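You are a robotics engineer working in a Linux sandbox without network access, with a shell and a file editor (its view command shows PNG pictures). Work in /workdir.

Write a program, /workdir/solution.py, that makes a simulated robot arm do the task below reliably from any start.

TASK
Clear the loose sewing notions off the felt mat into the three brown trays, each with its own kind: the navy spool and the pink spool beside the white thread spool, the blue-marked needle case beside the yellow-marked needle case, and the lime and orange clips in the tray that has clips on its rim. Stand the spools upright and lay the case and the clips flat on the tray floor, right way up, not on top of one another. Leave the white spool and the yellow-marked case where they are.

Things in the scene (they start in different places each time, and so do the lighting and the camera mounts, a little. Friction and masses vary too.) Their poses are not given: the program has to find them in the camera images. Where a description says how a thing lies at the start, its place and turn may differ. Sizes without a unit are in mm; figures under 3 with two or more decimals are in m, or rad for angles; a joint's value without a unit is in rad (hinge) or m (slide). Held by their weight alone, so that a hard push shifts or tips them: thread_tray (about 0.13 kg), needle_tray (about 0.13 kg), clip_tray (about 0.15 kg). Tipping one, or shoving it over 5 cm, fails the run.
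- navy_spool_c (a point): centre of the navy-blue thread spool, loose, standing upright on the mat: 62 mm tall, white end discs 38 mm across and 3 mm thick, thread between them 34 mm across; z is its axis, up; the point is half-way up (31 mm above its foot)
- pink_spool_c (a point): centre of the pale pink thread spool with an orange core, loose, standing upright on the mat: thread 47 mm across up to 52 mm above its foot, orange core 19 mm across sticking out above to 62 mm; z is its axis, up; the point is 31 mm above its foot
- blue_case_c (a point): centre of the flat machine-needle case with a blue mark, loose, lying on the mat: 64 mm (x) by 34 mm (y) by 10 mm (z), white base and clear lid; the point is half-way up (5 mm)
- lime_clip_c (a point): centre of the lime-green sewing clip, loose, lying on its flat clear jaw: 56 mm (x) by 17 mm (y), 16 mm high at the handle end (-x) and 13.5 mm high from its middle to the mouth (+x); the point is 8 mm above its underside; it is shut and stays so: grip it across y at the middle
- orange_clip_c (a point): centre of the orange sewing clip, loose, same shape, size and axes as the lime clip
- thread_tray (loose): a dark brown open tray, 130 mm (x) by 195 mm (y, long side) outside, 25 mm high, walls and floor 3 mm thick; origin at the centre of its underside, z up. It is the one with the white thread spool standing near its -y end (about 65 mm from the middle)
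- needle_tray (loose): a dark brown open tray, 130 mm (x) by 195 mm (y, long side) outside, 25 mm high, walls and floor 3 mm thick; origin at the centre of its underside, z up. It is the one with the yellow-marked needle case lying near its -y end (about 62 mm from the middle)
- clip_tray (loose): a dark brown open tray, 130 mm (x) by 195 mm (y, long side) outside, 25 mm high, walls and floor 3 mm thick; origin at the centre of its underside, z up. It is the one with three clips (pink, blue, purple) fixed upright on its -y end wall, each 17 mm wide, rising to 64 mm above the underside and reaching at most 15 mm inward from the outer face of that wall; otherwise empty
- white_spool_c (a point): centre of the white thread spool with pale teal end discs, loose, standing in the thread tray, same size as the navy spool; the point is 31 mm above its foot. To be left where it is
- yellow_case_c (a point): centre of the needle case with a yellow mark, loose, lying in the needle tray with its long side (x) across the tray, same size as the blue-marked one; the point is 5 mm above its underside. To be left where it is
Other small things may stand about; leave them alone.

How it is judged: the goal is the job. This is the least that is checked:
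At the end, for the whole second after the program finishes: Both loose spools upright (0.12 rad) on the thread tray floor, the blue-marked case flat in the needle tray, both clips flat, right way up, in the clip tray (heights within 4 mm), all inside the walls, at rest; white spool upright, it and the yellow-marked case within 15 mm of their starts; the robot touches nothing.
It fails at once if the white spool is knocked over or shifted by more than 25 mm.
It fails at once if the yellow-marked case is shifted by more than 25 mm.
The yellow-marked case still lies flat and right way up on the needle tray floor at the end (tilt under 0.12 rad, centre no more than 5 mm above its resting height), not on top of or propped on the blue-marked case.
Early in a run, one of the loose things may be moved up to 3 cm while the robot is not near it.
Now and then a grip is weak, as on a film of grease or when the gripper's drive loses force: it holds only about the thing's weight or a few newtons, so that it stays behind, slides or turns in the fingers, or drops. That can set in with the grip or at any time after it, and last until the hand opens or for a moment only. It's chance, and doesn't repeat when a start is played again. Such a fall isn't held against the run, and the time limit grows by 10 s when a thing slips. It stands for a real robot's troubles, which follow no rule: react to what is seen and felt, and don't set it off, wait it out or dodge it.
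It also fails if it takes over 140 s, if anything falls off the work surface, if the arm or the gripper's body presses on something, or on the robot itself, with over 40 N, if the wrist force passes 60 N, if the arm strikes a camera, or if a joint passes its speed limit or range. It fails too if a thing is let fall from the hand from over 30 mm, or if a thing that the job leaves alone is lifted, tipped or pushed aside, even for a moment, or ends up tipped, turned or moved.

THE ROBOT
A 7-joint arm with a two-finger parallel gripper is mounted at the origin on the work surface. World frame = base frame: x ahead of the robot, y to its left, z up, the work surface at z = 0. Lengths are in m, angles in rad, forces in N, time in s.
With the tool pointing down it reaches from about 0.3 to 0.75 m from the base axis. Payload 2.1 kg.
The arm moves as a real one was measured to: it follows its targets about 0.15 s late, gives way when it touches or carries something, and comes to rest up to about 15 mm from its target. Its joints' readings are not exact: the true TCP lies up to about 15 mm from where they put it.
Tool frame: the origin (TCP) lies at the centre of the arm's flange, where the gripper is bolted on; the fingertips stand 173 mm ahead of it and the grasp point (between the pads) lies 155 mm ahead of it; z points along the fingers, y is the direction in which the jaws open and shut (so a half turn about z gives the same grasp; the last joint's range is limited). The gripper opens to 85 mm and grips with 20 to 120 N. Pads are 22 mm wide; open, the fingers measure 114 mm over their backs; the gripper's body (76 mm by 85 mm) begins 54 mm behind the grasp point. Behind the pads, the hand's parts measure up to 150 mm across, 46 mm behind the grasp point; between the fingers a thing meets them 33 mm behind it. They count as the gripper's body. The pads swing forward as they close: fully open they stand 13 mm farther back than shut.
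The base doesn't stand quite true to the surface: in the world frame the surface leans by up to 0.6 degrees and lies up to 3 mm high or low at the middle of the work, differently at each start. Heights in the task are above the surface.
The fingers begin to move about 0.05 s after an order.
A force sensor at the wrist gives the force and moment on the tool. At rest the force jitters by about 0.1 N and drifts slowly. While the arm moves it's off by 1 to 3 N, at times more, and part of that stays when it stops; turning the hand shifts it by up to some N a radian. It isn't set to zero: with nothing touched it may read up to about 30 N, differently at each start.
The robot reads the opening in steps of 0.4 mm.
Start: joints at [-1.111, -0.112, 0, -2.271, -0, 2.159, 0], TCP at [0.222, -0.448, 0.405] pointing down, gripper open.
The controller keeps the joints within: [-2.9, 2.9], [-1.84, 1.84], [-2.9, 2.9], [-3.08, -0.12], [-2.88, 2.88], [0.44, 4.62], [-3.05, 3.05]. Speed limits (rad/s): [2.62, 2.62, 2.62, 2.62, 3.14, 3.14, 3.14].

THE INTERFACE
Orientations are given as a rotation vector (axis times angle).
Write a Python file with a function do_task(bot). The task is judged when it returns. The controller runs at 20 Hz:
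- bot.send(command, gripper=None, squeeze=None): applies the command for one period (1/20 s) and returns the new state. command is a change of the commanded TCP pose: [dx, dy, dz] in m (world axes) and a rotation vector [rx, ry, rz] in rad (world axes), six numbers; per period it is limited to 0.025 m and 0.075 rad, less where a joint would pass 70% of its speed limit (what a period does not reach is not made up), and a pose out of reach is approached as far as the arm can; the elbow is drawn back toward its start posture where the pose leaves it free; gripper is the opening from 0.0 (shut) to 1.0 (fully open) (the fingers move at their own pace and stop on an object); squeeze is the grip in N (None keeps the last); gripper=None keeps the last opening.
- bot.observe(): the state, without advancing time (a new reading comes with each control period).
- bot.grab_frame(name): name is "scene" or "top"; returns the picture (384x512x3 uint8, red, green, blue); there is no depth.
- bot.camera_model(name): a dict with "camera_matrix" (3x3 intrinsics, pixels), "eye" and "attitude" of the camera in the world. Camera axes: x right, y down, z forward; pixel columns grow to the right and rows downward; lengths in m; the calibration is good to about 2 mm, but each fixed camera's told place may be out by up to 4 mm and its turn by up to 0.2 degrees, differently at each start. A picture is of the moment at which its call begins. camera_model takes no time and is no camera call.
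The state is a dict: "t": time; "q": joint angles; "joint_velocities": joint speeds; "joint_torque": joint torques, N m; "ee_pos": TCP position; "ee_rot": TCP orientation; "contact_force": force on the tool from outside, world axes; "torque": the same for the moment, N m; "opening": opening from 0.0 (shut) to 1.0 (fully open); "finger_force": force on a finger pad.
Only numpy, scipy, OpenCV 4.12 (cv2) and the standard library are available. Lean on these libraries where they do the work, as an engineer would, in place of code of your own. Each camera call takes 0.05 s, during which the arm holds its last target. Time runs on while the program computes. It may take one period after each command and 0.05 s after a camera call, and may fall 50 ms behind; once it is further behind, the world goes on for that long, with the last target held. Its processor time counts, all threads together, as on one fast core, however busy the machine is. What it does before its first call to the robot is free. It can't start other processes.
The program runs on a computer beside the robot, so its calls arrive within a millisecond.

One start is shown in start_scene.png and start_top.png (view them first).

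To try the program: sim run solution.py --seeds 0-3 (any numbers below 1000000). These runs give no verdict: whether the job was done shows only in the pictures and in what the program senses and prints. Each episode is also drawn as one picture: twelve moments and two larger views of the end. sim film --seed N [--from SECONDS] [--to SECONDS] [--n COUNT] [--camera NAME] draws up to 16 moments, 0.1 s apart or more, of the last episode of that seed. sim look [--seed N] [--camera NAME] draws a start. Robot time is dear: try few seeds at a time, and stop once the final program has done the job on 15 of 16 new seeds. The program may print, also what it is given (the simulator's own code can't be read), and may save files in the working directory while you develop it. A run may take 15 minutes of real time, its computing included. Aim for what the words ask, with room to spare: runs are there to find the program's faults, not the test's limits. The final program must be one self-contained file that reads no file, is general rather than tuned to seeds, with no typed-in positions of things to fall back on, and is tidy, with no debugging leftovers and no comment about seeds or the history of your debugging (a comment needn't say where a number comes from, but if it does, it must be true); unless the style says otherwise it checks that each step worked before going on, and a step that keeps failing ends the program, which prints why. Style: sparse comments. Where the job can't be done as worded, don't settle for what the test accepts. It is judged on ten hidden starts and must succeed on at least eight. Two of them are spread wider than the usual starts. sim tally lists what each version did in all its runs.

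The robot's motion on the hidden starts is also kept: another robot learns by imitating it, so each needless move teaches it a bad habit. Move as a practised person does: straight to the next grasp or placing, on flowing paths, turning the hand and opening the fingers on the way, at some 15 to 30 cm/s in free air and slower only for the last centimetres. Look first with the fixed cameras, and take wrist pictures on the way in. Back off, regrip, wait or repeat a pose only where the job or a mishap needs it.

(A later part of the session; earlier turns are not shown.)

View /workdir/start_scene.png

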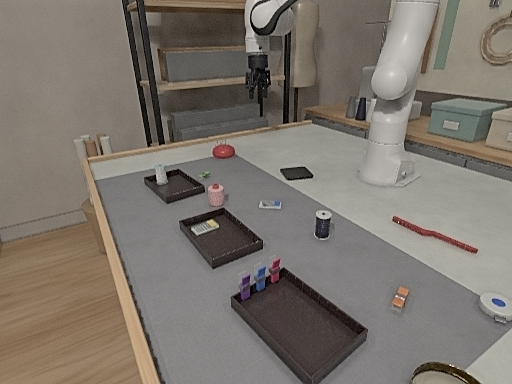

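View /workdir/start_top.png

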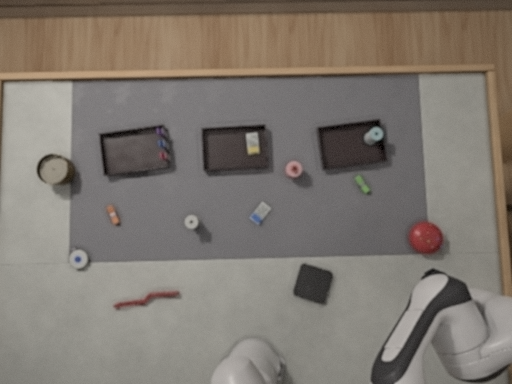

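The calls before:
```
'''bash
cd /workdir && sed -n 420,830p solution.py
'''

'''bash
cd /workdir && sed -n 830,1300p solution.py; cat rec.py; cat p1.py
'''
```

```text

    def see_gripper(self, image, q, gap):
        flange = self.frames(q)[6]
        parts = [transform(flange, p) for p in gripper_parts(gap)]
        shift, contrast = match_dark(self.scene(), np.clip(image[..., 1], 35, 100), parts, 9,
                                     transform(flange, 0.045 * UP))
        if contrast > 5:
            self.update(lambda x: self.scene(x).project(transform(self.frames(q, x)[6], 0.1 * UP)),
                        shift, (0.5, 1.2))

    def see_twice(self, point, shift):
        """A point seen from above appears in the scene camera, off by `shift` pixels."""
        pixel, height = self.top.project(point), point[2] - self.surface(point)
        self.update(lambda x: self.scene(x).project(self.top.ground(pixel, self.surface(point, x) + height)),
                    shift, 0.6)

    def touch(self, q, point):
        def height(x):
            p = transform(self.frames(q, x)[6], point)
            return p[2] - self.surface(p, x)

        self.update(height, -height(self.x), 0.0008)


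class World:
    """What is known about the trays, the notions and the clutter."""

    def __init__(self, calibration):
        self.cal, self.top = calibration, calibration.top
        self.things = make_things()
        self.trays, self.clutter = [], []
        self.gain = 1.0

    def tray(self, kind):
        return next(t for t in self.trays if t.kind == kind)

    def floor(self, xy):
        return self.cal.surface(xy) + FLOOR * any(t.holds(xy) for t in self.trays)

    def centre(self, thing):
        return np.r_[thing.xy, self.floor(thing.xy) + thing.height() / 2]

    def obstacles(self, skip=None):
        walls = [c for t in self.trays for c in t.capsules(self.cal.surface(t.xy))]
        things = [t.capsule(self.floor(t.xy)) for t in self.things if t is not skip]
        return np.array(walls + things + self.clutter)

    def room(self, thing):
        balls = thing.balls()
        centres = balls[:, :3] @ thing.turn(thing.yaw, thing.roll).T + self.centre(thing)
        return gaps(centres, balls[:, 3], self.obstacles(thing))

    def stowed(self, thing):
        return (not thing.missing and thing.roll == 0 and self.tray(thing.kind).holds(thing.xy)
                and self.room(thing) > 0)

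    def arm_balls(self, state):
        F = self.cal.frames(state["q"])
        spots = [(F[1], 0, 0, 0, .10), (F[2], 0, 0, -.2, .08), (F[2], 0, 0, -.1, .08), (F[2], 0, 0, 0, .08),
                 (F[3], 0, 0, .04, .08), (F[3], 0, 0, -.04, .08), (F[4], 0, 0, -.3, .07), (F[4], 0, 0, -.22, .07),
                 (F[4], 0, .06, -.15, .05), (F[4], 0, .08, -.08, .05), (F[4], 0, .07, 0, .065),
                 (F[5], 0, 0, 0, .055), (F[5], .088, .05, 0, .05), (F[5], .088, 0, 0, .055),
                 (F[6], 0, 0, -.04, .05), (F[6], .04, .04, -.025, .04)]
        spots += [(F[6], x, y, z + TIP, r) for x, y, z, r in hand_balls(state["opening"] * STROKE)]
        return np.array([[*transform(T, np.array(p)), r] for T, *p, r in spots])

    @staticmethod
    def hidden(camera, point, arm, radius=0.03):
        length = np.linalg.norm(point - camera.eye)
        ray, offsets = (point - camera.eye) / length, arm[:, :3] - camera.eye
        depth = offsets @ ray
        miss = np.linalg.norm(offsets - depth[:, None] * ray, axis=1)
        return bool(((miss < arm[:, 3] + radius * depth / length) & (depth < length + 0.02)).any())

    def match(self, thing, camera, image, xy, yaw, roll, reach):
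        centre = np.r_[xy, self.floor(xy) + thing.height(roll) / 2]
        uv, R = camera.project(centre), thing.turn(yaw, roll)
        around = cv2.getRectSubPix(image, (31, 31), tuple(uv))[::3, ::3].reshape(-1, 3)
        colours = np.minimum(np.multiply(thing.colours, self.gain), 255)
        shift, score = match_colour(camera, image, [p @ R.T + centre for p in thing.parts], colours,
                                    np.median(around, axis=0), thing.shading, reach)
        return score, camera.ground(uv + shift, centre[2])[:2], yaw, roll

    def refine(self, thing, image, fit):
        _, xy, yaw, roll = fit
        for step in () if thing.stands(roll) else (0.2, 0.1):
            fits = [self.match(thing, self.top, image, xy, yaw + d, roll, 3) for d in (-step, 0, step)]
            scores = [f[0] for f in fits]
            yaw += step * (vertex(*scores) if np.argmax(scores) == 1 else np.argmax(scores) - 1)
            xy = fits[np.argmax(scores)][1]
        return self.match(thing, self.top, image, xy, yaw, roll, 3)

    def sweep(self, thing, image, xy, roll, reach):
        span = PI if thing.kind == "clip" and roll % 2 == 0 else 2 * PI
        yaws = [0.0] if thing.stands(roll) else np.arange(0, span, PI / 7)
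        return max((self.match(thing, self.top, image, xy, yaw, roll, reach) for yaw in yaws), key=lambda f: f[0])

    def candidates(self, hue, image, arm, count):
        """Places where the picture shows a spot of the hue, or a bright one if there is no hue."""
        if hue is None:
            tint = np.float32(cv2.morphologyEx(image[..., 1], cv2.MORPH_TOPHAT, np.ones((17, 17), np.uint8)))
        else:
            u, v = hue / np.linalg.norm(hue)
            along, across = cv2.split(cv2.transform(np.float32(image), np.float32([[u, v], [-v, u]]) @ OPPONENT[1:]))
            tint = along - np.abs(across)
        tint = np.maximum(blur(tint, 3), 0)
        tint -= cv2.blur(tint, (31, 31))
        rows, columns = np.nonzero((tint == cv2.dilate(tint, np.ones((13, 13), np.uint8))) & (tint > 2))
        found = []
        for i in np.argsort(-tint[rows, columns]):
            p = self.top.ground((columns[i], rows[i]), 0.025)
            if (WORK_LO < p[:2]).all() and (p[:2] < WORK_HI).all() and not self.hidden(self.top, p, arm, 0.01):
                found.append(p[:2])
                if len(found) == count:
                    break
        return found

    def vacant(self, thing, xy):
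        others = [t.capsule(1.0) for t in self.things if t is not thing and t.xy is not None and not t.missing]
        others += [[*c[:5], 1.0] for c in self.clutter]
        return not others or gaps(np.r_[xy, 0][None], 0.003, np.array(others)) > 0

    def accept(self, thing, fit, time):
        _, thing.xy, thing.yaw, thing.roll = fit
        thing.seen, thing.checked, thing.missing = time, True, False

    def best_fit(self, thing, image, arm, places, rolls, reach):
        """The best fit near any of the places, favouring the way the thing is thought to rest."""
        fits = [NO_FIT]
        for xy, roll in product(places, rolls):
            fit = self.sweep(thing, image, xy, roll, reach)
            if fit[0] > 0.45 and self.vacant(thing, fit[1]) and not self.hidden(self.top, np.r_[fit[1], 0.02], arm):
                fits.append(self.refine(thing, image, fit))
            if roll == rolls[-1] and max(f[0] for f in fits) > SURE:
                break
        return max(fits, key=lambda f: f[0] + 0.01 * (f[3] == thing.roll))

    def discover(self, thing, arm, top_image, scene_image):
        """Find a thing at the start. The scene camera decides between doubtful matches."""
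        places = [xy for xy in self.candidates(thing.hue, top_image, arm, 14)
                  if self.vacant(thing, xy) and (not thing.fixed or any(t.holds(xy) for t in self.trays))]
        fits = []
        for xy in places:
            fit = self.best_fit(thing, top_image, arm, [xy], [0], 12)
            if fit[0] > SURE:
                return fit
            if fit[0] > 0.5:
                fits.append(fit)
        if not fits:
            raise GiveUp(f"the {thing.name} cannot be seen")
        scene = self.cal.scene()
        return max(fits, key=lambda f: f[0] + 0.5 * self.match(thing, scene, scene_image, *f[1:], 6)[0])

    def outline_scores(self, views, tray, moves):
        """How sharply each (camera, picture) darkens into the tray's sides, for each (dx, dy, turn)."""
        corners, z = tray.corners(), self.cal.surface(tray.xy)
        turns = Rotation.from_rotvec(moves * UP).as_matrix().transpose(0, 2, 1)
        middles = (np.r_[tray.xy, 0] + moves * [1, 1, 0])[:, None]
        scores = []
        for (camera, grey), (a, b) in product(views, zip(corners, np.roll(corners, -1, axis=0))):
            far = (camera.eye[:2] - a) @ [b[1] - a[1], a[0] - b[0]] < 0
            side = np.c_[np.linspace(a, b, 12)[1:-1] - tray.xy, np.full(10, z + TRAY_H * far)]
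            uv = camera.project(side @ turns + middles)
            along = uv[0, -1] - uv[0, 0]
            out = np.array([-along[1], along[0]]) / np.linalg.norm(along)
            rise = sample(grey, uv + 1.6 * out) - sample(grey, uv - 1.2 * out)
            scores.append(np.sqrt(np.clip(rise, 0, 1).mean(1)))
        return np.mean(scores, 0)

    def fit_tray(self, views, tray):
        for step, count, turn in ((0.004, 7, 0.05), (0.002, 3, 0.025), (0.001, 2, 0.01)):
            shifts = np.arange(-count, count + 1) * step
            moves = np.array(list(product(shifts, shifts, np.arange(-2, 3) * turn)))
            move = moves[self.outline_scores(views, tray, moves).argmax()]
            tray.xy, tray.yaw = tray.xy + move[:2], tray.yaw + move[2]

    @staticmethod
    def tray_grey(image):
        """Low where the picture is dark or brown."""
        red, green, _ = cv2.split(np.float32(image))
        return np.log(np.clip(green, 30, 110)) - 3 * np.clip((red - green) / (green + 20), -0.1, 0.15)

    def find_trays(self, image):
        cell, grey = 0.005, self.tray_grey(image)
        half_x, half_y = round(TRAY_X / cell), round(TRAY_Y / cell)
        steps = np.arange(-130, 131) * cell
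        square = np.stack(np.meshgrid(steps, steps, [0.0], indexing="ij"), -1)[:, :, 0]
        spots = []
        for yaw in np.arange(-PI / 2, PI / 2, PI / 24):
            grid = square @ rot(UP * yaw).T + [*(WORK_LO + WORK_HI) / 2, TRAY_H / 2]
            plan, score = sample(grey, self.top.project(grid)), 0
            for axis, half, size in ((0, half_x, (2 * half_y - 5, 2)), (1, half_y, (2, 2 * half_x - 5))):
                strips = cv2.blur(plan, size)
                for side in (-1, 1):
                    rise = np.roll(strips, -side * (half + 2), axis) - np.roll(strips, -side * (half - 1), axis)
                    score = score + np.sqrt(np.clip(rise, 0, 0.8))
            score *= ((WORK_LO < grid[..., :2]) & (grid[..., :2] < WORK_HI)).all(-1)
            tops = (score == cv2.dilate(score, np.ones((15, 15), np.uint8))) & (score > 1.8)
            spots += [(s, *p[:2], yaw) for s, p in zip(score[tops], grid[tops])]
        for _, x, y, yaw in sorted(spots, reverse=True):
            if len(self.trays) < 3 and all(np.linalg.norm(t.xy - [x, y]) > 1.8 * TRAY_X for t in self.trays):
                self.trays.append(Tray(np.array([x, y]), yaw))
        if len(self.trays) < 3:
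            raise GiveUp("three trays cannot be seen")

    def track_tray(self, grey, tray):
        moves = np.array(list(product(range(-8, 9), range(-8, 9), [0]))) * 0.004
        scores = self.outline_scores([(self.top, grey)], tray, moves)
        if scores.max() > max(0.6, 1.4 * scores[np.abs(moves).max(1) < 0.005].max()):
            self.fit_tray([(self.top, grey)], tray)

    def find_clutter(self, top_image, scene_image):
        """Round bystanders, each as tall as its sides reach in the scene camera."""
        scene = self.cal.scene()
        colour = cv2.transform(np.float32(scene_image), OPPONENT)
        for u, v, r in round_outlines(top_image):
            foot = self.top.ground((u, v), 0.04)[:2]
            shadow = sample(top_image, np.array([u, v]) + (r - 1) * circle(16)).max() < 120 * self.gain
            if (shadow or foot[0] < WORK_LO[0] or any(t.holds(foot) for t in self.trays)
                    or min(np.linalg.norm(t.xy - foot) for t in self.things) < 0.04):
                continue
            guesses = []
            for z in np.arange(0.015, 0.16, 0.005):
                centre = self.top.ground((u, v), z)
                radius = np.linalg.norm(self.top.ground((u + r, v), z) - centre)
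                across = np.cross(centre - scene.eye, UP)
                across /= np.linalg.norm(across)
                axis = centre - np.outer(np.arange(0, z, 0.004), UP)
                edges = [sample(colour, scene.project(axis + side * across * (radius - 0.009)))
                         - sample(colour, scene.project(axis + side * across * (radius + 0.009))) for side in (-1, 1)]
                evidence = np.clip(np.linalg.norm(edges, axis=2), 0, 40).min(0) - 15
                guesses.append((evidence.sum(), *centre, radius))
            _, x, y, z, radius = max(guesses)
            self.clutter.append([x, y, x, y, radius + 0.002, z + 0.01])

    def name_trays(self, image):
        """Tell the trays by what is in or on them, and turn each so that this is at its -y end."""
        for thing in (t for t in self.things if t.fixed):
            tray = min(self.trays, key=lambda t: np.linalg.norm(t.xy - thing.xy))
            if tray.kind or not tray.holds(thing.xy):
                raise GiveUp(f"the {thing.name} is not in a tray of its own")
            tray.kind = thing.kind
            tray.yaw += PI * (tray.local(thing.xy)[1] > 0)
        tray = self.tray(None)
        tray.kind = "clip"
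        ends = [np.c_[tray.world([[x, y] for x in np.linspace(-.05, .05, 21)]), np.full(21, .045)]
                for y in (.004 - TRAY_Y, TRAY_Y - .004)]
        tray.yaw += PI * np.argmax([np.ptp(sample(image, self.top.project(e)), axis=1).mean() for e in ends])

    def survey(self, state, top_image, scene_image):
        arm = self.arm_balls(state)
        middle = self.top.project(np.r_[(WORK_LO + WORK_HI) / 2, 0])
        self.gain = np.median(cv2.getRectSubPix(top_image, (300, 150), tuple(middle))) / 110
        self.find_trays(top_image)
        for thing in self.things:
            self.accept(thing, self.discover(thing, arm, top_image, scene_image), state["t"])
        for thing in sorted(self.things, key=lambda t: -t.xy[1]):
            scene, centre = self.cal.scene(), self.centre(thing)
            score, xy, *_ = self.match(thing, scene, scene_image, thing.xy, thing.yaw, 0, 7)
            if score > 0.6:
                self.cal.see_twice(centre, scene.project(np.r_[xy, centre[2]]) - scene.project(centre))
        views = [(self.top, self.tray_grey(top_image)), (self.cal.scene(), self.tray_grey(scene_image))]
        for tray in self.trays:
            self.fit_tray(views, tray)
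        self.name_trays(top_image)
        self.find_clutter(top_image, scene_image)

    def track(self, state, image, held):
        """Follow whatever the arm does not hide from the top camera."""
        arm = self.arm_balls(state)
        grey = self.tray_grey(image)
        for tray in self.trays:
            if not any(self.hidden(self.top, np.r_[c, TRAY_H], arm, 0.04) for c in tray.corners()):
                self.track_tray(grey, tray)
        for thing in self.things:
            if thing is held or thing.missing or self.hidden(self.top, self.centre(thing), arm, 0.04):
                continue
            fit = near = self.match(thing, self.top, image, thing.xy, thing.yaw, thing.roll, 4)
            moved = np.linalg.norm(near[1] - thing.xy)
            if not thing.checked and (near[0] < 0.8 or moved > 0.009 or self.rival(thing, image, near) > near[0]):
                fit = self.best_fit(thing, image, arm, [thing.xy], thing.rolls(), 12)
            elif near[0] < 0.72 or moved > 0.007:
                fit = self.best_fit(thing, image, arm, [thing.xy], [thing.roll], 14)
            elif moved > 0.003 or not thing.checked:
                fit = self.refine(thing, image, near)
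            if thing.checked:
                enough = 0.75 if thing.fixed else np.clip(near[0] + 0.1, 0.6, 0.75)
            else:
                enough = 0.5 if moved < 0.007 and fit[3] == thing.roll else 0.62
            if fit[0] > enough:
                self.accept(thing, fit, state["t"])
            elif not thing.checked:
                thing.missing = True

    def rival(self, thing, image, fit):
        """The best score of a clip resting in some other way at the same place."""
        _, xy, yaw, roll = fit
        others = product(set(thing.rolls()) - {roll}, (0, PI)) if thing.kind == "clip" else ()
        return max((self.match(thing, self.top, image, xy, yaw + d, r, 3)[0] for r, d in others), default=0.0)

    def glimpse(self, thing, state, image, reach):
        """Score and place of a thing in the scene camera, if the arm is not in front of it."""
        scene = self.cal.scene()
        if self.hidden(scene, self.centre(thing), self.arm_balls(state), 0.005):
            return 0.0, thing.xy
        return self.match(thing, scene, image, thing.xy, thing.yaw, thing.roll, reach)[:2]

    def blank_others(self, thing, image):
        image = image.copy()
        for other in self.things:
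            if other is not thing and not other.missing:
                uv = self.top.project(np.vstack(other.parts) @ other.turn(other.yaw, other.roll).T + self.centre(other))
                middle = uv.mean(0)
                ground = np.percentile(sample(image, middle + 14 * circle(24)), 40, axis=0)
                outline = cv2.convexHull(np.int32(np.round(middle + 1.15 * (uv - middle))))
                cv2.fillConvexPoly(image, outline, tuple(ground))
        return image

    def recover(self, thing, state, image):
        """Search for a thing that may have fallen, however it lies."""
        arm, image = self.arm_balls(state), self.blank_others(thing, image)
        places = self.candidates(thing.hue, image, arm, 12 if thing.hue is None else 6)
        if thing.kind == "case":
            places = places[:3] + self.candidates(None, image, arm, 12)
        if thing.hue is None:
            places += self.candidates(None, 255 - image, arm, 12)
            places += [thing.xy + d for d in product((0, -0.06, 0.06), repeat=2)]
        places.sort(key=lambda xy: np.linalg.norm(xy - thing.xy))
        score, xy, yaw, roll = self.best_fit(thing, image, arm, places[:16], thing.rolls(), 12)
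        if score > (0.7 if thing.hue is None or thing.kind == "case" else 0.6):
            if thing.hue is None and roll and heading(yaw - PI / 2) @ (xy - thing.xy) < 0:
                yaw += PI  # both ends look alike: take it that the top fell outward
            self.accept(thing, (score, xy, yaw, roll), state["t"])


# ---------------------------------------------------------------- motion

def arc(start, goal, rise, fall, height):
    """Poses straight up, over on rounded corners and straight down."""
    a, b = start[:3] + rise * UP, goal[:3] + fall * UP
    over_a, over_b = np.r_[a[:2], max(height, a[2])], np.r_[b[:2], max(height, b[2])]
    inset = limit((over_b - over_a) / 2, 0.10)
    s = np.linspace(0, 1, 16)[:, None]

    def bend(p, q, r):
        return (1 - s) ** 2 * p + 2 * s * (1 - s) * q + s ** 2 * r

    points = np.vstack([bend(a, over_a, over_a + inset), np.linspace(over_a + inset, over_b - inset, 18)[1:-1],
                        bend(over_b - inset, over_b, b)])
    run = np.r_[0, np.linalg.norm(np.diff(points, axis=0), axis=1).cumsum()]
    turn = start[3:] + ease(run / (run[-1] + 1e-9))[:, None] * (goal[3:] - start[3:])
    return np.c_[points, turn]


def route(start, goal, rise, fall, balls, obstacles):
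    """The lowest arc that keeps clear."""
    lowest = min(max(start[2] + rise, goal[2] + fall), goal[2] + fall + 0.04) + 0.025
    for height in np.arange(lowest, lowest + 0.2, 0.015):
        poses = arc(start, goal, rise, fall, height)
        room = clearance(poses, balls, obstacles)
        near_ends = np.linalg.norm(poses[:, None, :2] - poses[[0, -1], :2], axis=2)
        if (room > np.minimum(0.022, (room[[0, -1]] - 0.002 + 0.3 * near_ends).min(1))).all():
            break
    return np.vstack([start, poses, goal])


def schedule(poses, creep):
    """Time a path: cruise, ease at bends, creep for the last `creep` metres.

    Returns times and, for each, the pose with its velocity and acceleration.
    """
    scale = np.r_[1, 1, 1, [TURN_RADIUS] * 3]
    run = np.r_[0, (np.linalg.norm(np.diff(poses, axis=0) * scale, axis=1) + 1e-9).cumsum()]
    s, ds = np.linspace(0, run[-1], max(8, int(run[-1] / 0.003)), retstep=True)
    poses = interpolate(s, run, poses)
    bend = np.linalg.norm(np.gradient(np.gradient(poses[:, :3], ds, axis=0), ds, axis=0), axis=1)
    cap = np.minimum(CRUISE ** 2, 1.2 * ACCEL / (bend + 1e-6))
    if creep:
        cap = np.minimum(cap, CREEP ** 2 + 0.8 * ACCEL * np.maximum(s[-1] - creep - s, 0))
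    cap[[0, -1]] = 0
    speed = np.sqrt((cap + 2 * ACCEL * np.abs(s[:, None] - s)).min(1))
    due = np.r_[0, (2 * ds / (speed[1:] + speed[:-1])).cumsum()] + DT
    tick = DT / 2
    times = np.arange(0, due[-1] + 2 * DT, tick)
    poses = gaussian_filter1d(interpolate(times, due, poses), 2.5, axis=0, mode="nearest")
    velocity = np.gradient(poses, tick, axis=0)
    return times, np.c_[poses, velocity, np.gradient(velocity, tick, axis=0)]


class Arm:
    """Follows true poses, making up for the arm's lag and friction and the readings' errors."""

    def __init__(self, bot, calibration):
        self.bot, self.cal = bot, calibration
        self.state = bot.observe()
        self.sent_p, self.sent_R = np.array(self.state["ee_pos"]), rot(self.state["ee_rot"])
        self.target = pose_of(self.sent_p, self.sent_R, self.state["q"][0] - self.state["q"][6])
        self.bias, self.trim, self.error, self.shift = np.zeros((4, 6))
        self.rubbing = np.zeros(7)
        self.past = deque([(self.state["t"], self.target)], 12)
        self.forces = deque([self.state["contact_force"][2]] * 8, 8)
        self.order = STROKE

    @property
    def gap(self):
        return self.state["opening"] * STROKE

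    def pose(self):
        T = self.cal.frames(self.state["q"])[6]
        return pose_of(T[:3, 3], T[:3, :3], self.target[5])
```

```text

    def push(self):
        """The recent rise of the upward force on the hand."""
        forces = list(self.forces)
        return forces[-1] - np.median(forces[:5])

    def lead(self, pose, velocity, acceleration):
        """How far ahead the flange must be ordered for the hand to move as wanted."""
        frames = np.array(link_frames(self.state["q"], np.eye(4)))
        axes, origins = frames[:, :3, 2], frames[:, :3, 3]
        J = np.c_[np.cross(axes, origins[6] - origins), axes].T
        inverse, R = np.linalg.pinv(J, 0.01), attitude(pose)

        def twist(rate):
            spin = Rotation.from_matrix(attitude(pose + 1e-3 * rate) @ R.T).as_rotvec() * 1e3
            return np.r_[rate[:3] - np.cross(spin, TIP * R[:, 2]), spin]

        v, a = twist(velocity), twist(acceleration)
        self.rubbing += 0.6 * (np.tanh(inverse @ twist(velocity + 1.5 * self.error) / 0.03) - self.rubbing)
        torque = (JOINT_DAMPING * (inverse @ v) + JOINT_INERTIA * (inverse @ a) + JOINT_FRICTION * self.rubbing
                  + J.T @ (TOOL_DAMPING * v + TOOL_MASS * a))
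        return J @ np.linalg.solve(np.diag(JOINT_SPRING) + J.T * TOOL_SPRING @ J, torque)

    def step(self, target, velocity=np.zeros(6), acceleration=np.zeros(6), trim=1.0):
        self.target = target
        want = target - self.bias + self.trim + 0.3 * self.error
        R, lead = attitude(want), self.lead(target, velocity, acceleration)
        move = limit(want[:3] - TIP * R[:, 2] + lead[:3] - self.sent_p, 0.0245)
        turn = limit(Rotation.from_matrix(rot(lead[3:]) @ R @ self.sent_R.T).as_rotvec(), 0.074)
        self.sent_p, self.sent_R = self.sent_p + move, rot(turn) @ self.sent_R
        self.state = self.bot.send(np.r_[move, turn], gripper=min(1.0, self.order / STROKE), squeeze=SQUEEZE)
        self.forces.append(self.state["contact_force"][2])
        self.past.append((self.state["t"], target))
        told = pose_of(self.state["ee_pos"], rot(self.state["ee_rot"]), target[5])
        self.bias += 0.35 * (self.pose() - told - self.bias)
        times, targets = zip(*self.past)
        due = interpolate(self.state["t"] - LAG, times, np.array(targets))
        most = np.array([.005, .005, .005, .03, .03, .03])
        self.error = trim * np.clip(due - told - self.bias, -most, most)
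        self.trim = np.clip(self.trim + 0.12 * self.error, -10 * most, 10 * most)

    def halt(self):
        self.target, self.error = self.pose(), np.zeros(6)
        self.past = deque([(self.state["t"], self.target)], 12)

    def picture(self, name):
        state = self.bot.observe()
        image = self.bot.grab_frame(name)
        self.state = self.bot.observe()
        return state, image

    def follow(self, poses, creep=0.0, watch=None, looks=()):
        """Run a path. `looks` are (time left, call); `watch(time left)` may give a reason to stop."""
        times, motion = schedule(poses, creep)
        looks = deque(look for look in looks if look[0] < times[-1] - 0.3)
        self.shift, applied, clock = np.zeros(6), np.zeros(6), 0.0
        while clock < times[-1]:
            clock += DT
            looking = bool(looks) and times[-1] - clock < looks[0][0]
            applied += np.r_[limit(0.35 * (self.shift - applied)[:3], 0.006), 0.2 * (self.shift - applied)[3:]]
            pose, velocity, acceleration = interpolate(clock + looking * DT / 2, times, motion).reshape(3, 6)
            self.step(pose + applied, velocity, acceleration)
            reason = watch and watch(times[-1] - clock)
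            if reason == "contact":
                self.halt()
            elif reason:
                for pace in np.linspace(0.8, 0, 5):
                    clock += pace * DT
                    pose, velocity, _ = interpolate(clock, times, motion).reshape(3, 6)
                    self.step(pose + applied, pace * velocity, -velocity / (5 * DT))
            if reason:
                return reason
            if looking:
                self.past[-1] = (self.state["t"] + DT / 2, self.target)
                looks.popleft()[1]()
                clock += DT
        return None


# ---------------------------------------------------------------- the job

class Job:
    def __init__(self, bot):
        def camera(name, softness):
            model = bot.camera_model(name)
            return Camera(np.array(model["camera_matrix"]), np.array(model["eye"]), rot(model["attitude"]), softness)

        self.cal = Calibration(camera("top", 0.9), camera("scene", 0.6))
        self.world, self.arm = World(self.cal), Arm(bot, self.cal)
        self.loose = [t for t in self.world.things if not t.fixed]
        self.held, self.rise = None, 0.0

    def look_top(self, track=True):
        state, image = self.arm.picture("top")
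        self.cal.see_cap(image, state["q"])
        if track:
            self.world.track(state, image, self.held)
        return state, image

    def look_scene(self, thing=None):
        state, image = self.arm.picture("scene")
        self.cal.see_gripper(image, state["q"], state["opening"] * STROKE)
        if thing is not None and not thing.roll:
            score, xy = self.world.glimpse(thing, state, image, 14)
            if (score > 0.65 and 0.008 < np.linalg.norm(xy - thing.xy) < 0.036 and state["t"] > thing.seen + 0.4
                    and self.world.vacant(thing, xy)):
                thing.xy = xy
            thing.likeness = score
        return state, image

    def turn_cost(self, poses):
        poses = np.array(poses)
        wrist = np.abs(np.arctan2(poses[:, 1], poses[:, 0]) - poses[:, 5])
        wrist_xy = poses[:, :2] + 0.3 * np.c_[poses[:, 4], -poses[:, 3]]
        stretch = np.maximum(np.linalg.norm(wrist_xy, axis=1) - 0.76, 0)
        return (0.03 * np.abs(poses[:, 5] - self.arm.target[5]) + 0.1 * np.maximum(wrist - 1.6, 0)
                + 10 * (wrist > 2.5) + 5 * stretch * poses[:, 3:5].any(1))

    def plan_grasp(self, thing):
        """The best grasp. A toppled thing is taken at a slant, to be turned by `quarter` on the way."""
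        centre, here, obstacles = self.world.centre(thing), self.arm.target[5], self.world.obstacles(thing)
        spool, options = thing.kind == "spool", []
        for quarter in {0: (0,), 1: (1, 0), 2: (1, -1, 0), 3: (-1, 0)}[thing.roll]:
            endwise = bool(quarter or spool)
            width = thing.size[0 if endwise else 1 + thing.roll % 2]
            lean = quarter * PI / 4
            tips = (0.018 if thing.stands() else 0.005 if spool else 0.0015) + 0.011 * abs(np.sin(lean))
            depth = (thing.height() / 2 - tips) / np.cos(lean) + set_back(width)
            if thing.stands():
                yaws = here + np.arange(-8, 9) * PI / 12
            else:
                yaws = here + wrap(thing.yaw + endwise * PI / 2 - here, PI) + np.array([-PI, 0, PI])
            slides = [0.0] if endwise else [0.0, -0.008, 0.008, -0.016, 0.016]
            poses = []
            for yaw, slide in product(yaws, slides):
                pose = np.r_[centre, lean * heading(thing.yaw), yaw]
                pose[:3] += attitude(pose) @ [slide, 0, depth]
                poses.append(pose)
            effort = self.turn_cost(poses) + 6 * np.abs(np.tile(slides, len(yaws)))
            effort += 0.25 * bool(thing.roll and not quarter)
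            for spare, penalty in ((0.030, 0.0), (0.018, 0.05), (0.011, 0.13)):
                gap = min(STROKE, width + spare)
                room = clearance(poses, hand_balls(gap), obstacles)
                cost = effort + penalty + 15 * np.maximum(0.014 - room, 0) + 30 * np.maximum(0.003 - room, 0)
                best = cost.argmin()
                options.append(Grasp(cost[best], room[best], poses[best], gap, width, quarter))
                if room[best] > 0.014:
                    break
        return min(options, key=lambda grasp: grasp.cost)

    def tray_spots(self, thing):
        """Places in the thing's tray and their costs: first its slots, then anywhere."""
        tray, slots = self.world.tray(thing.kind), np.array(Tray.SLOTS[thing.kind])
        grid = np.array(list(product((-0.03, -0.015, 0, 0.015, 0.03), np.arange(-0.06, 0.07, 0.015))))
        return [(tray.world(spots), np.hypot(spots[:, :1], spots[:, 1:] - slots).min(1) + 0.3 * spots[:, 1])
                for spots in (np.c_[0 * slots, slots], grid)]

    def open_spots(self, thing):
        """Places on the open surface, with room all around, and their costs."""
        grid = np.array(list(product(np.arange(0.38, 0.65, 0.02), np.arange(-0.4, 0.41, 0.02))))
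        grid = np.array([xy for xy in grid if not any(t.holds(xy) for t in self.world.trays)])
        free = gaps(np.c_[grid, 0 * grid[:, 0]][:, None], 0.0, self.world.obstacles(thing))
        cost = np.linalg.norm(grid - thing.xy, axis=1) + 10 * np.maximum(0.085 - free, 0)
        best = cost.argsort()[:12]
        return [(grid[best], cost[best])]

    def plan_place(self, thing, quarter, hand_yaw, offset, balls, blocked):
        """Where to set the held thing down, as (hand pose, xy, yaw, roll)."""
        roll = (thing.roll - quarter) % 4
        if roll or thing.kind == "spool":
            turns = np.arange(-12, 13) * PI / 12
        else:
            aligned = self.world.tray(thing.kind).yaw + PI / 2 * (thing.kind == "clip")
            step = PI / 2 if quarter else PI
            turns = wrap(aligned - thing.yaw, step) + np.arange(-PI, PI + 0.1, step)
        obstacles = np.array([*self.world.obstacles(thing), *blocked])
        attitudes = [np.r_[0, 0, 0, -quarter * PI / 4 * heading(thing.yaw + d), hand_yaw + d] for d in turns]
        attitudes = np.array([a - np.r_[attitude(a) @ offset, 0, 0, 0] for a in attitudes])
        for places, stray in self.open_spots(thing) if roll else self.tray_spots(thing):
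            poses = np.vstack([attitudes + np.r_[xy, self.world.floor(xy) + thing.height(roll) / 2, 0, 0, 0]
                               for xy in places])
            room = clearance(poses, balls, obstacles)
            cost = self.turn_cost(poses) + np.repeat(stray, len(turns)) + 30 * np.maximum(0.016 - room, 0)
            best = cost.argmin()
            if room[best] > 0.008:
                break
        if room[best] < 0:
            raise GiveUp(f"there is no room to set the {thing.name} down")
        return poses[best], places[best // len(turns)], thing.yaw + turns[best % len(turns)], roll

    def choose(self, todo):
        """The first thing of the shortest round, putting off what is hemmed in or was not seen lately."""
        doubt = {t: 40 * max(0.008 - self.plan_grasp(t).room, 0) + 0.15 * (self.arm.state["t"] - t.seen > 4)
                 for t in todo}
        homes = {t: self.world.tray(t.kind).xy for t in todo}

        def length(order):
            starts = [self.arm.target[:2]] + [homes[t] for t in order]
            return doubt[order[0]] + sum(np.hypot(*(t.xy - s)) for t, s in zip(order, starts))

        return min(permutations(todo), key=length)[0]

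    def travel(self, goal, fall, balls, gap=None, feel=0.0, thing=None):
        """Fly to a pose, looking on the way; with `feel`, creep on through it until contact."""
        arm, start = self.arm, self.arm.target
        poses = route(start, goal, self.rise, fall, balls, self.world.obstacles(self.held))
        creep = 0.005 + feel
        poses[-1, 2] -= feel
        aim = None if thing is None else np.r_[thing.xy, thing.yaw]
        grip, slow = arm.gap, creep / CREEP + 0.15
        self.cal.loosen()

        def watch(left):
            if self.held and arm.gap < grip - 0.006:
                return "lost"
            if gap is not None and arm.target[2] > start[2] + self.rise - 0.002:
                arm.order = gap
            if left < slow + 0.8 and arm.push() > (TOUCH_FORCE if feel and left < slow else BUMP_FORCE):
                return "contact"
            if thing is not None:
                turned = 0 if thing.stands() else wrap(thing.yaw - aim[2], PI)
                arm.shift = np.r_[thing.xy - aim[:2], 0, 0, 0, turned]
            return None

        looks = [(1.7, self.look_top), (1.15, self.look_top), (0.85, lambda: self.look_scene(thing)),
                 (0.55, lambda: self.look_top(False)), (0.3, self.look_scene)]
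        return arm.follow(poses, creep, watch, [(slow + t, look) for t, look in looks])

    def work_fingers(self, gap, lift=0.0):
        arm, start, recent = self.arm, self.arm.target, deque([self.arm.gap], 3)
        arm.order = gap
        for tick in range(1, 30):
            rate = np.r_[0, 0, lift / (3 * DT), 0, 0, 0]
            arm.step(start + rate * DT * min(tick, 3), rate * (tick <= 3), trim=np.array([1, 1, 0, 1, 1, 1]))
            recent.append(arm.gap)
            if abs(arm.gap - gap) < 0.002 or (tick > 4 and np.ptp(recent) < 0.0005):
                break

    def let_go(self, gap, sink):
        """Open the fingers. Around a spool they sink a little, so that its rim cannot stay on a pad."""
        for _ in range(3):
            self.work_fingers(gap, -0.004 * sink)
            if not sink or self.arm.state["finger_force"] < 0.15:
                return
            gap = min(STROKE, gap + 0.008)

    def pick(self, thing, grasp):
        arm = self.arm
        _, room, goal, gap, width, quarter = grasp
        if room < -0.008:
            raise GiveUp(f"there is no room for the fingers around the {thing.name}")
        flat = thing.kind != "spool"
        fall = max(0.035, self.world.floor(thing.xy) + thing.height() + 0.008 - goal[2])
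        if arm.gap < width and np.hypot(*(arm.target - goal)[:2]) < 0.04:
            self.work_fingers(gap)
        # Flat things are taken from the surface itself: touch it, and ease off as the pads swing forward.
        ease_off = flat * (set_back(gap) - set_back(width) + 0.0015)
        goal = goal + np.r_[0, 0, 0.002 * flat - ease_off, 0, 0, 0]
        reason = self.travel(goal, fall, hand_balls(gap), gap, 0.016 * flat, thing)
        self.rise = fall
        if reason == "contact":
            if not flat or arm.target[2] > goal[2] + 0.007 and self.world.room(thing) > 0:
                print(f"the fingers met something above the {thing.name}")
                return False
            if not quarter and arm.target[2] < goal[2] + 0.007:
                floor = self.world.floor(thing.xy) - self.cal.surface(thing.xy)
                self.cal.touch(arm.state["q"], UP * (TIP - set_back(gap) + floor))
                arm.halt()
        self.work_fingers(0.0, ease_off + 0.0015 * flat)
        if abs(arm.gap - width) > 0.009:
            print(f"the fingers missed the {thing.name}")
            self.work_fingers(gap)
            return False
        self.held = thing
        return True

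    def place(self, thing, quarter):
        arm, pose = self.arm, self.arm.pose()
        R = attitude(pose)
        offset = R.T @ (self.world.centre(thing) - pose[:3]) * [1, 0, 1]
        turn = R.T @ thing.turn(thing.yaw, thing.roll)
        release = min(STROKE, arm.gap + (0.022 if thing.kind == "spool" else 0.016))
        self.rise = 0.045 if thing.stands() else 0.025
        blocked = []
        for _ in range(3):
            load = thing.balls()
            load[:, :3] = load[:, :3] @ turn.T + offset
            balls = np.vstack([hand_balls(release), load])
            goal, xy, yaw, roll = self.plan_place(thing, quarter, pose[5], offset, balls, blocked)
            reason = self.travel(goal + [0, 0, 0.002, 0, 0, 0], 0.03, balls, feel=0.014)
            if reason == "lost":
                self.work_fingers(0.0)
                if arm.gap < 0.008:
                    print(f"the {thing.name} slipped out of the fingers")
                    self.held, self.rise = None, 0.02
                    return False
                print(f"the {thing.name} slid down in the fingers")
                offset = offset + turn[:, 2] * (0.008 - thing.size[2] / 2 - offset @ turn[:, 2])
            elif arm.target[2] > goal[2] + 0.038:
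                print(f"the {thing.name} met something above its place")
                blocked.append([*xy, *xy, 0.01, arm.target[2]])
            else:
                break
        else:
            raise GiveUp(f"the {thing.name} cannot be set down")
        self.held = None
        self.let_go(release, thing.stands(roll))
        thing.xy, thing.yaw, thing.roll, thing.checked = xy, yaw, roll, False
        self.rise = max(0.025, self.world.floor(xy) + thing.height() + 0.006 - arm.target[2])
        return True

    def stayed_put(self, thing):
        """Whether the scene camera shows a thing that has just slipped lying as it did before."""
        if thing.roll or np.hypot(*(self.arm.target[:2] - thing.xy)) > 0.06:
            return False
        score, xy = self.world.glimpse(thing, *self.look_scene(), 5)
        return score > max(0.6, thing.likeness - 0.12) and np.linalg.norm(xy - thing.xy) < 0.007

    def stand_aside(self, thing, swing):
        """Swing the arm out of the top camera's view of a thing, no farther than it takes to see it."""
        arm = self.arm
        bearing, now = np.arctan2(thing.xy[1], thing.xy[0]), np.arctan2(arm.target[1], arm.target[0])
        bearing += swing if bearing + swing < 1.2 else -swing
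        goal = np.r_[0.46 * heading(bearing), 0.10, 0, 0, arm.target[5] + bearing - now]
        balls, obstacles = hand_balls(arm.gap), self.world.obstacles()
        goal[2] += 0.08 * (clearance([goal], balls, obstacles)[0] < 0.025)
        looks = [] if thing.missing else [(left, self.look_top) for left in (1.1, 0.7)]
        arm.follow(route(arm.target, goal, self.rise, 0.0, balls, obstacles), 0.0,
                   lambda left: thing.checked and "seen", looks)
        self.rise = 0.0

    def find_again(self, thing):
        for swing in (0.5, 0.9, -0.7):
            self.stand_aside(thing, swing)
            if not thing.checked:
                state, image = self.look_top()
                if thing.missing:
                    self.world.recover(thing, state, image)
            if thing.checked:
                return
        raise GiveUp(f"the {thing.name} cannot be found")

    def run(self):
        state, top_image = self.arm.picture("top")
        self.world.survey(state, top_image, self.arm.picture("scene")[1])
        while True:
            missing = [t for t in self.loose if t.missing]
            todo = [t for t in self.loose if not self.world.stowed(t)]
            unchecked = [t for t in self.loose if not t.checked]
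            if not todo and not unchecked:
                return
            if self.arm.state["t"] > DEADLINE:
                raise GiveUp("time is up")
            if missing or not todo:
                self.find_again((missing + unchecked)[0])
                continue
            thing = self.choose(todo)
            thing.tries += 1
            if thing.tries > MAX_TRIES:
                raise GiveUp(f"the {thing.name} is not in its tray after {MAX_TRIES} tries")
            grasp = self.plan_grasp(thing)
            if not self.pick(thing, grasp):
                thing.missing, thing.checked = True, False
            elif not self.place(thing, grasp.quarter) and not self.stayed_put(thing):
                thing.xy, thing.missing, thing.checked = self.arm.target[:2], True, False


def do_task(bot):
    cv2.setNumThreads(1)
    try:
        Job(bot).run()
        print("all five notions are in their trays")
    except GiveUp as reason:
        print(f"stopped: {reason}")

import pickle,time,traceback
_do=do_task
class Rec:
    def __init__(s,b): s.b=b;s.log=[];s.shots=[];s.ev=[];s.job=None
    def observe(s): return s.b.observe()
    def camera_model(s,n): return s.b.camera_model(n)
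    def grab_frame(s,n):
        o=s.b.observe();im=s.b.grab_frame(n);s.shots.append((n,o,im));return im
    def send(s,c,gripper=None,squeeze=None):
        o=s.b.send(c,gripper=gripper,squeeze=squeeze);a=s.job.arm
        s.log.append((o,a.target.copy(),a.bias.copy(),a.trim.copy(),np.array(c),gripper,s.job.cal.x.copy()));return o
def do_task(bot):
    r=Rec(bot);np.set_printoptions(precision=3,suppress=True,linewidth=200)
    init=Job.__init__
    def i2(s,b): init(s,b);r.job=s
    Job.__init__=i2
    def wrapm(C,n,f):
        g=getattr(C,n)
        def h(s,*a,**k):
            t=bot.observe()['t'];v=g(s,*a,**k);f(s,a,v,t);return v
        setattr(C,n,h)
    T=lambda:bot.observe()['t']
    def pk(s,a,v,t):
        th=a[0];p=s.arm.pose();r.ev.append((T(),'pick',th.name,th.xy,th.yaw,th.roll,v))
        print('%.1f pick %s %s roll %d gap %.1f err %s z %.1f'%(T(),th.name,v,th.roll,s.arm.gap*1e3,((p[:2]-th.xy)*1e3).round(1),(p[2]-s.world.floor(th.xy))*1e3))
    def pl(s,a,v,t):
        th=a[0];r.ev.append((T(),'place',th.name,th.xy,th.yaw,th.roll,v));print('%.1f place %s %s'%(T(),th.name,v))
    wrapm(Job,'pick',pk);wrapm(Job,'place',pl)
    wrapm(Job,'travel',lambda s,a,v,t:(r.ev.append((T(),'travel',v,s.held is not None)),print('   travel',v,((s.arm.pose()-a[0])*1e3).round(1))))
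    acc=World.accept
    def a2(s,th,f,t):
        if th.xy is not None and (not th.checked or np.linalg.norm(f[1]-th.xy)>.004): print('   %.1f saw %s score %.2f roll %d moved %s turned %.2f'%(t,th.name,f[0],f[3],((f[1]-th.xy)*1e3).round(1),wrap(f[2]-th.yaw,PI)))
        acc(s,th,f,t)
    World.accept=a2
    try:
        if 'hook' in globals(): hook(r)
        _do(r)
    except Exception: print(traceback.format_exc())
    m={n:bot.camera_model(n) for n in('top','scene')}
    pickle.dump(dict(m=m,log=r.log,shots=r.shots,ev=r.ev),open('d/r_%d.pkl'%(time.time()*1000),'wb'))
s=open('solution.py').read()
def rep(a,b):
    global s
    assert s.count(a)==1,(s.count(a),a)
    s=s.replace(a,b)
```

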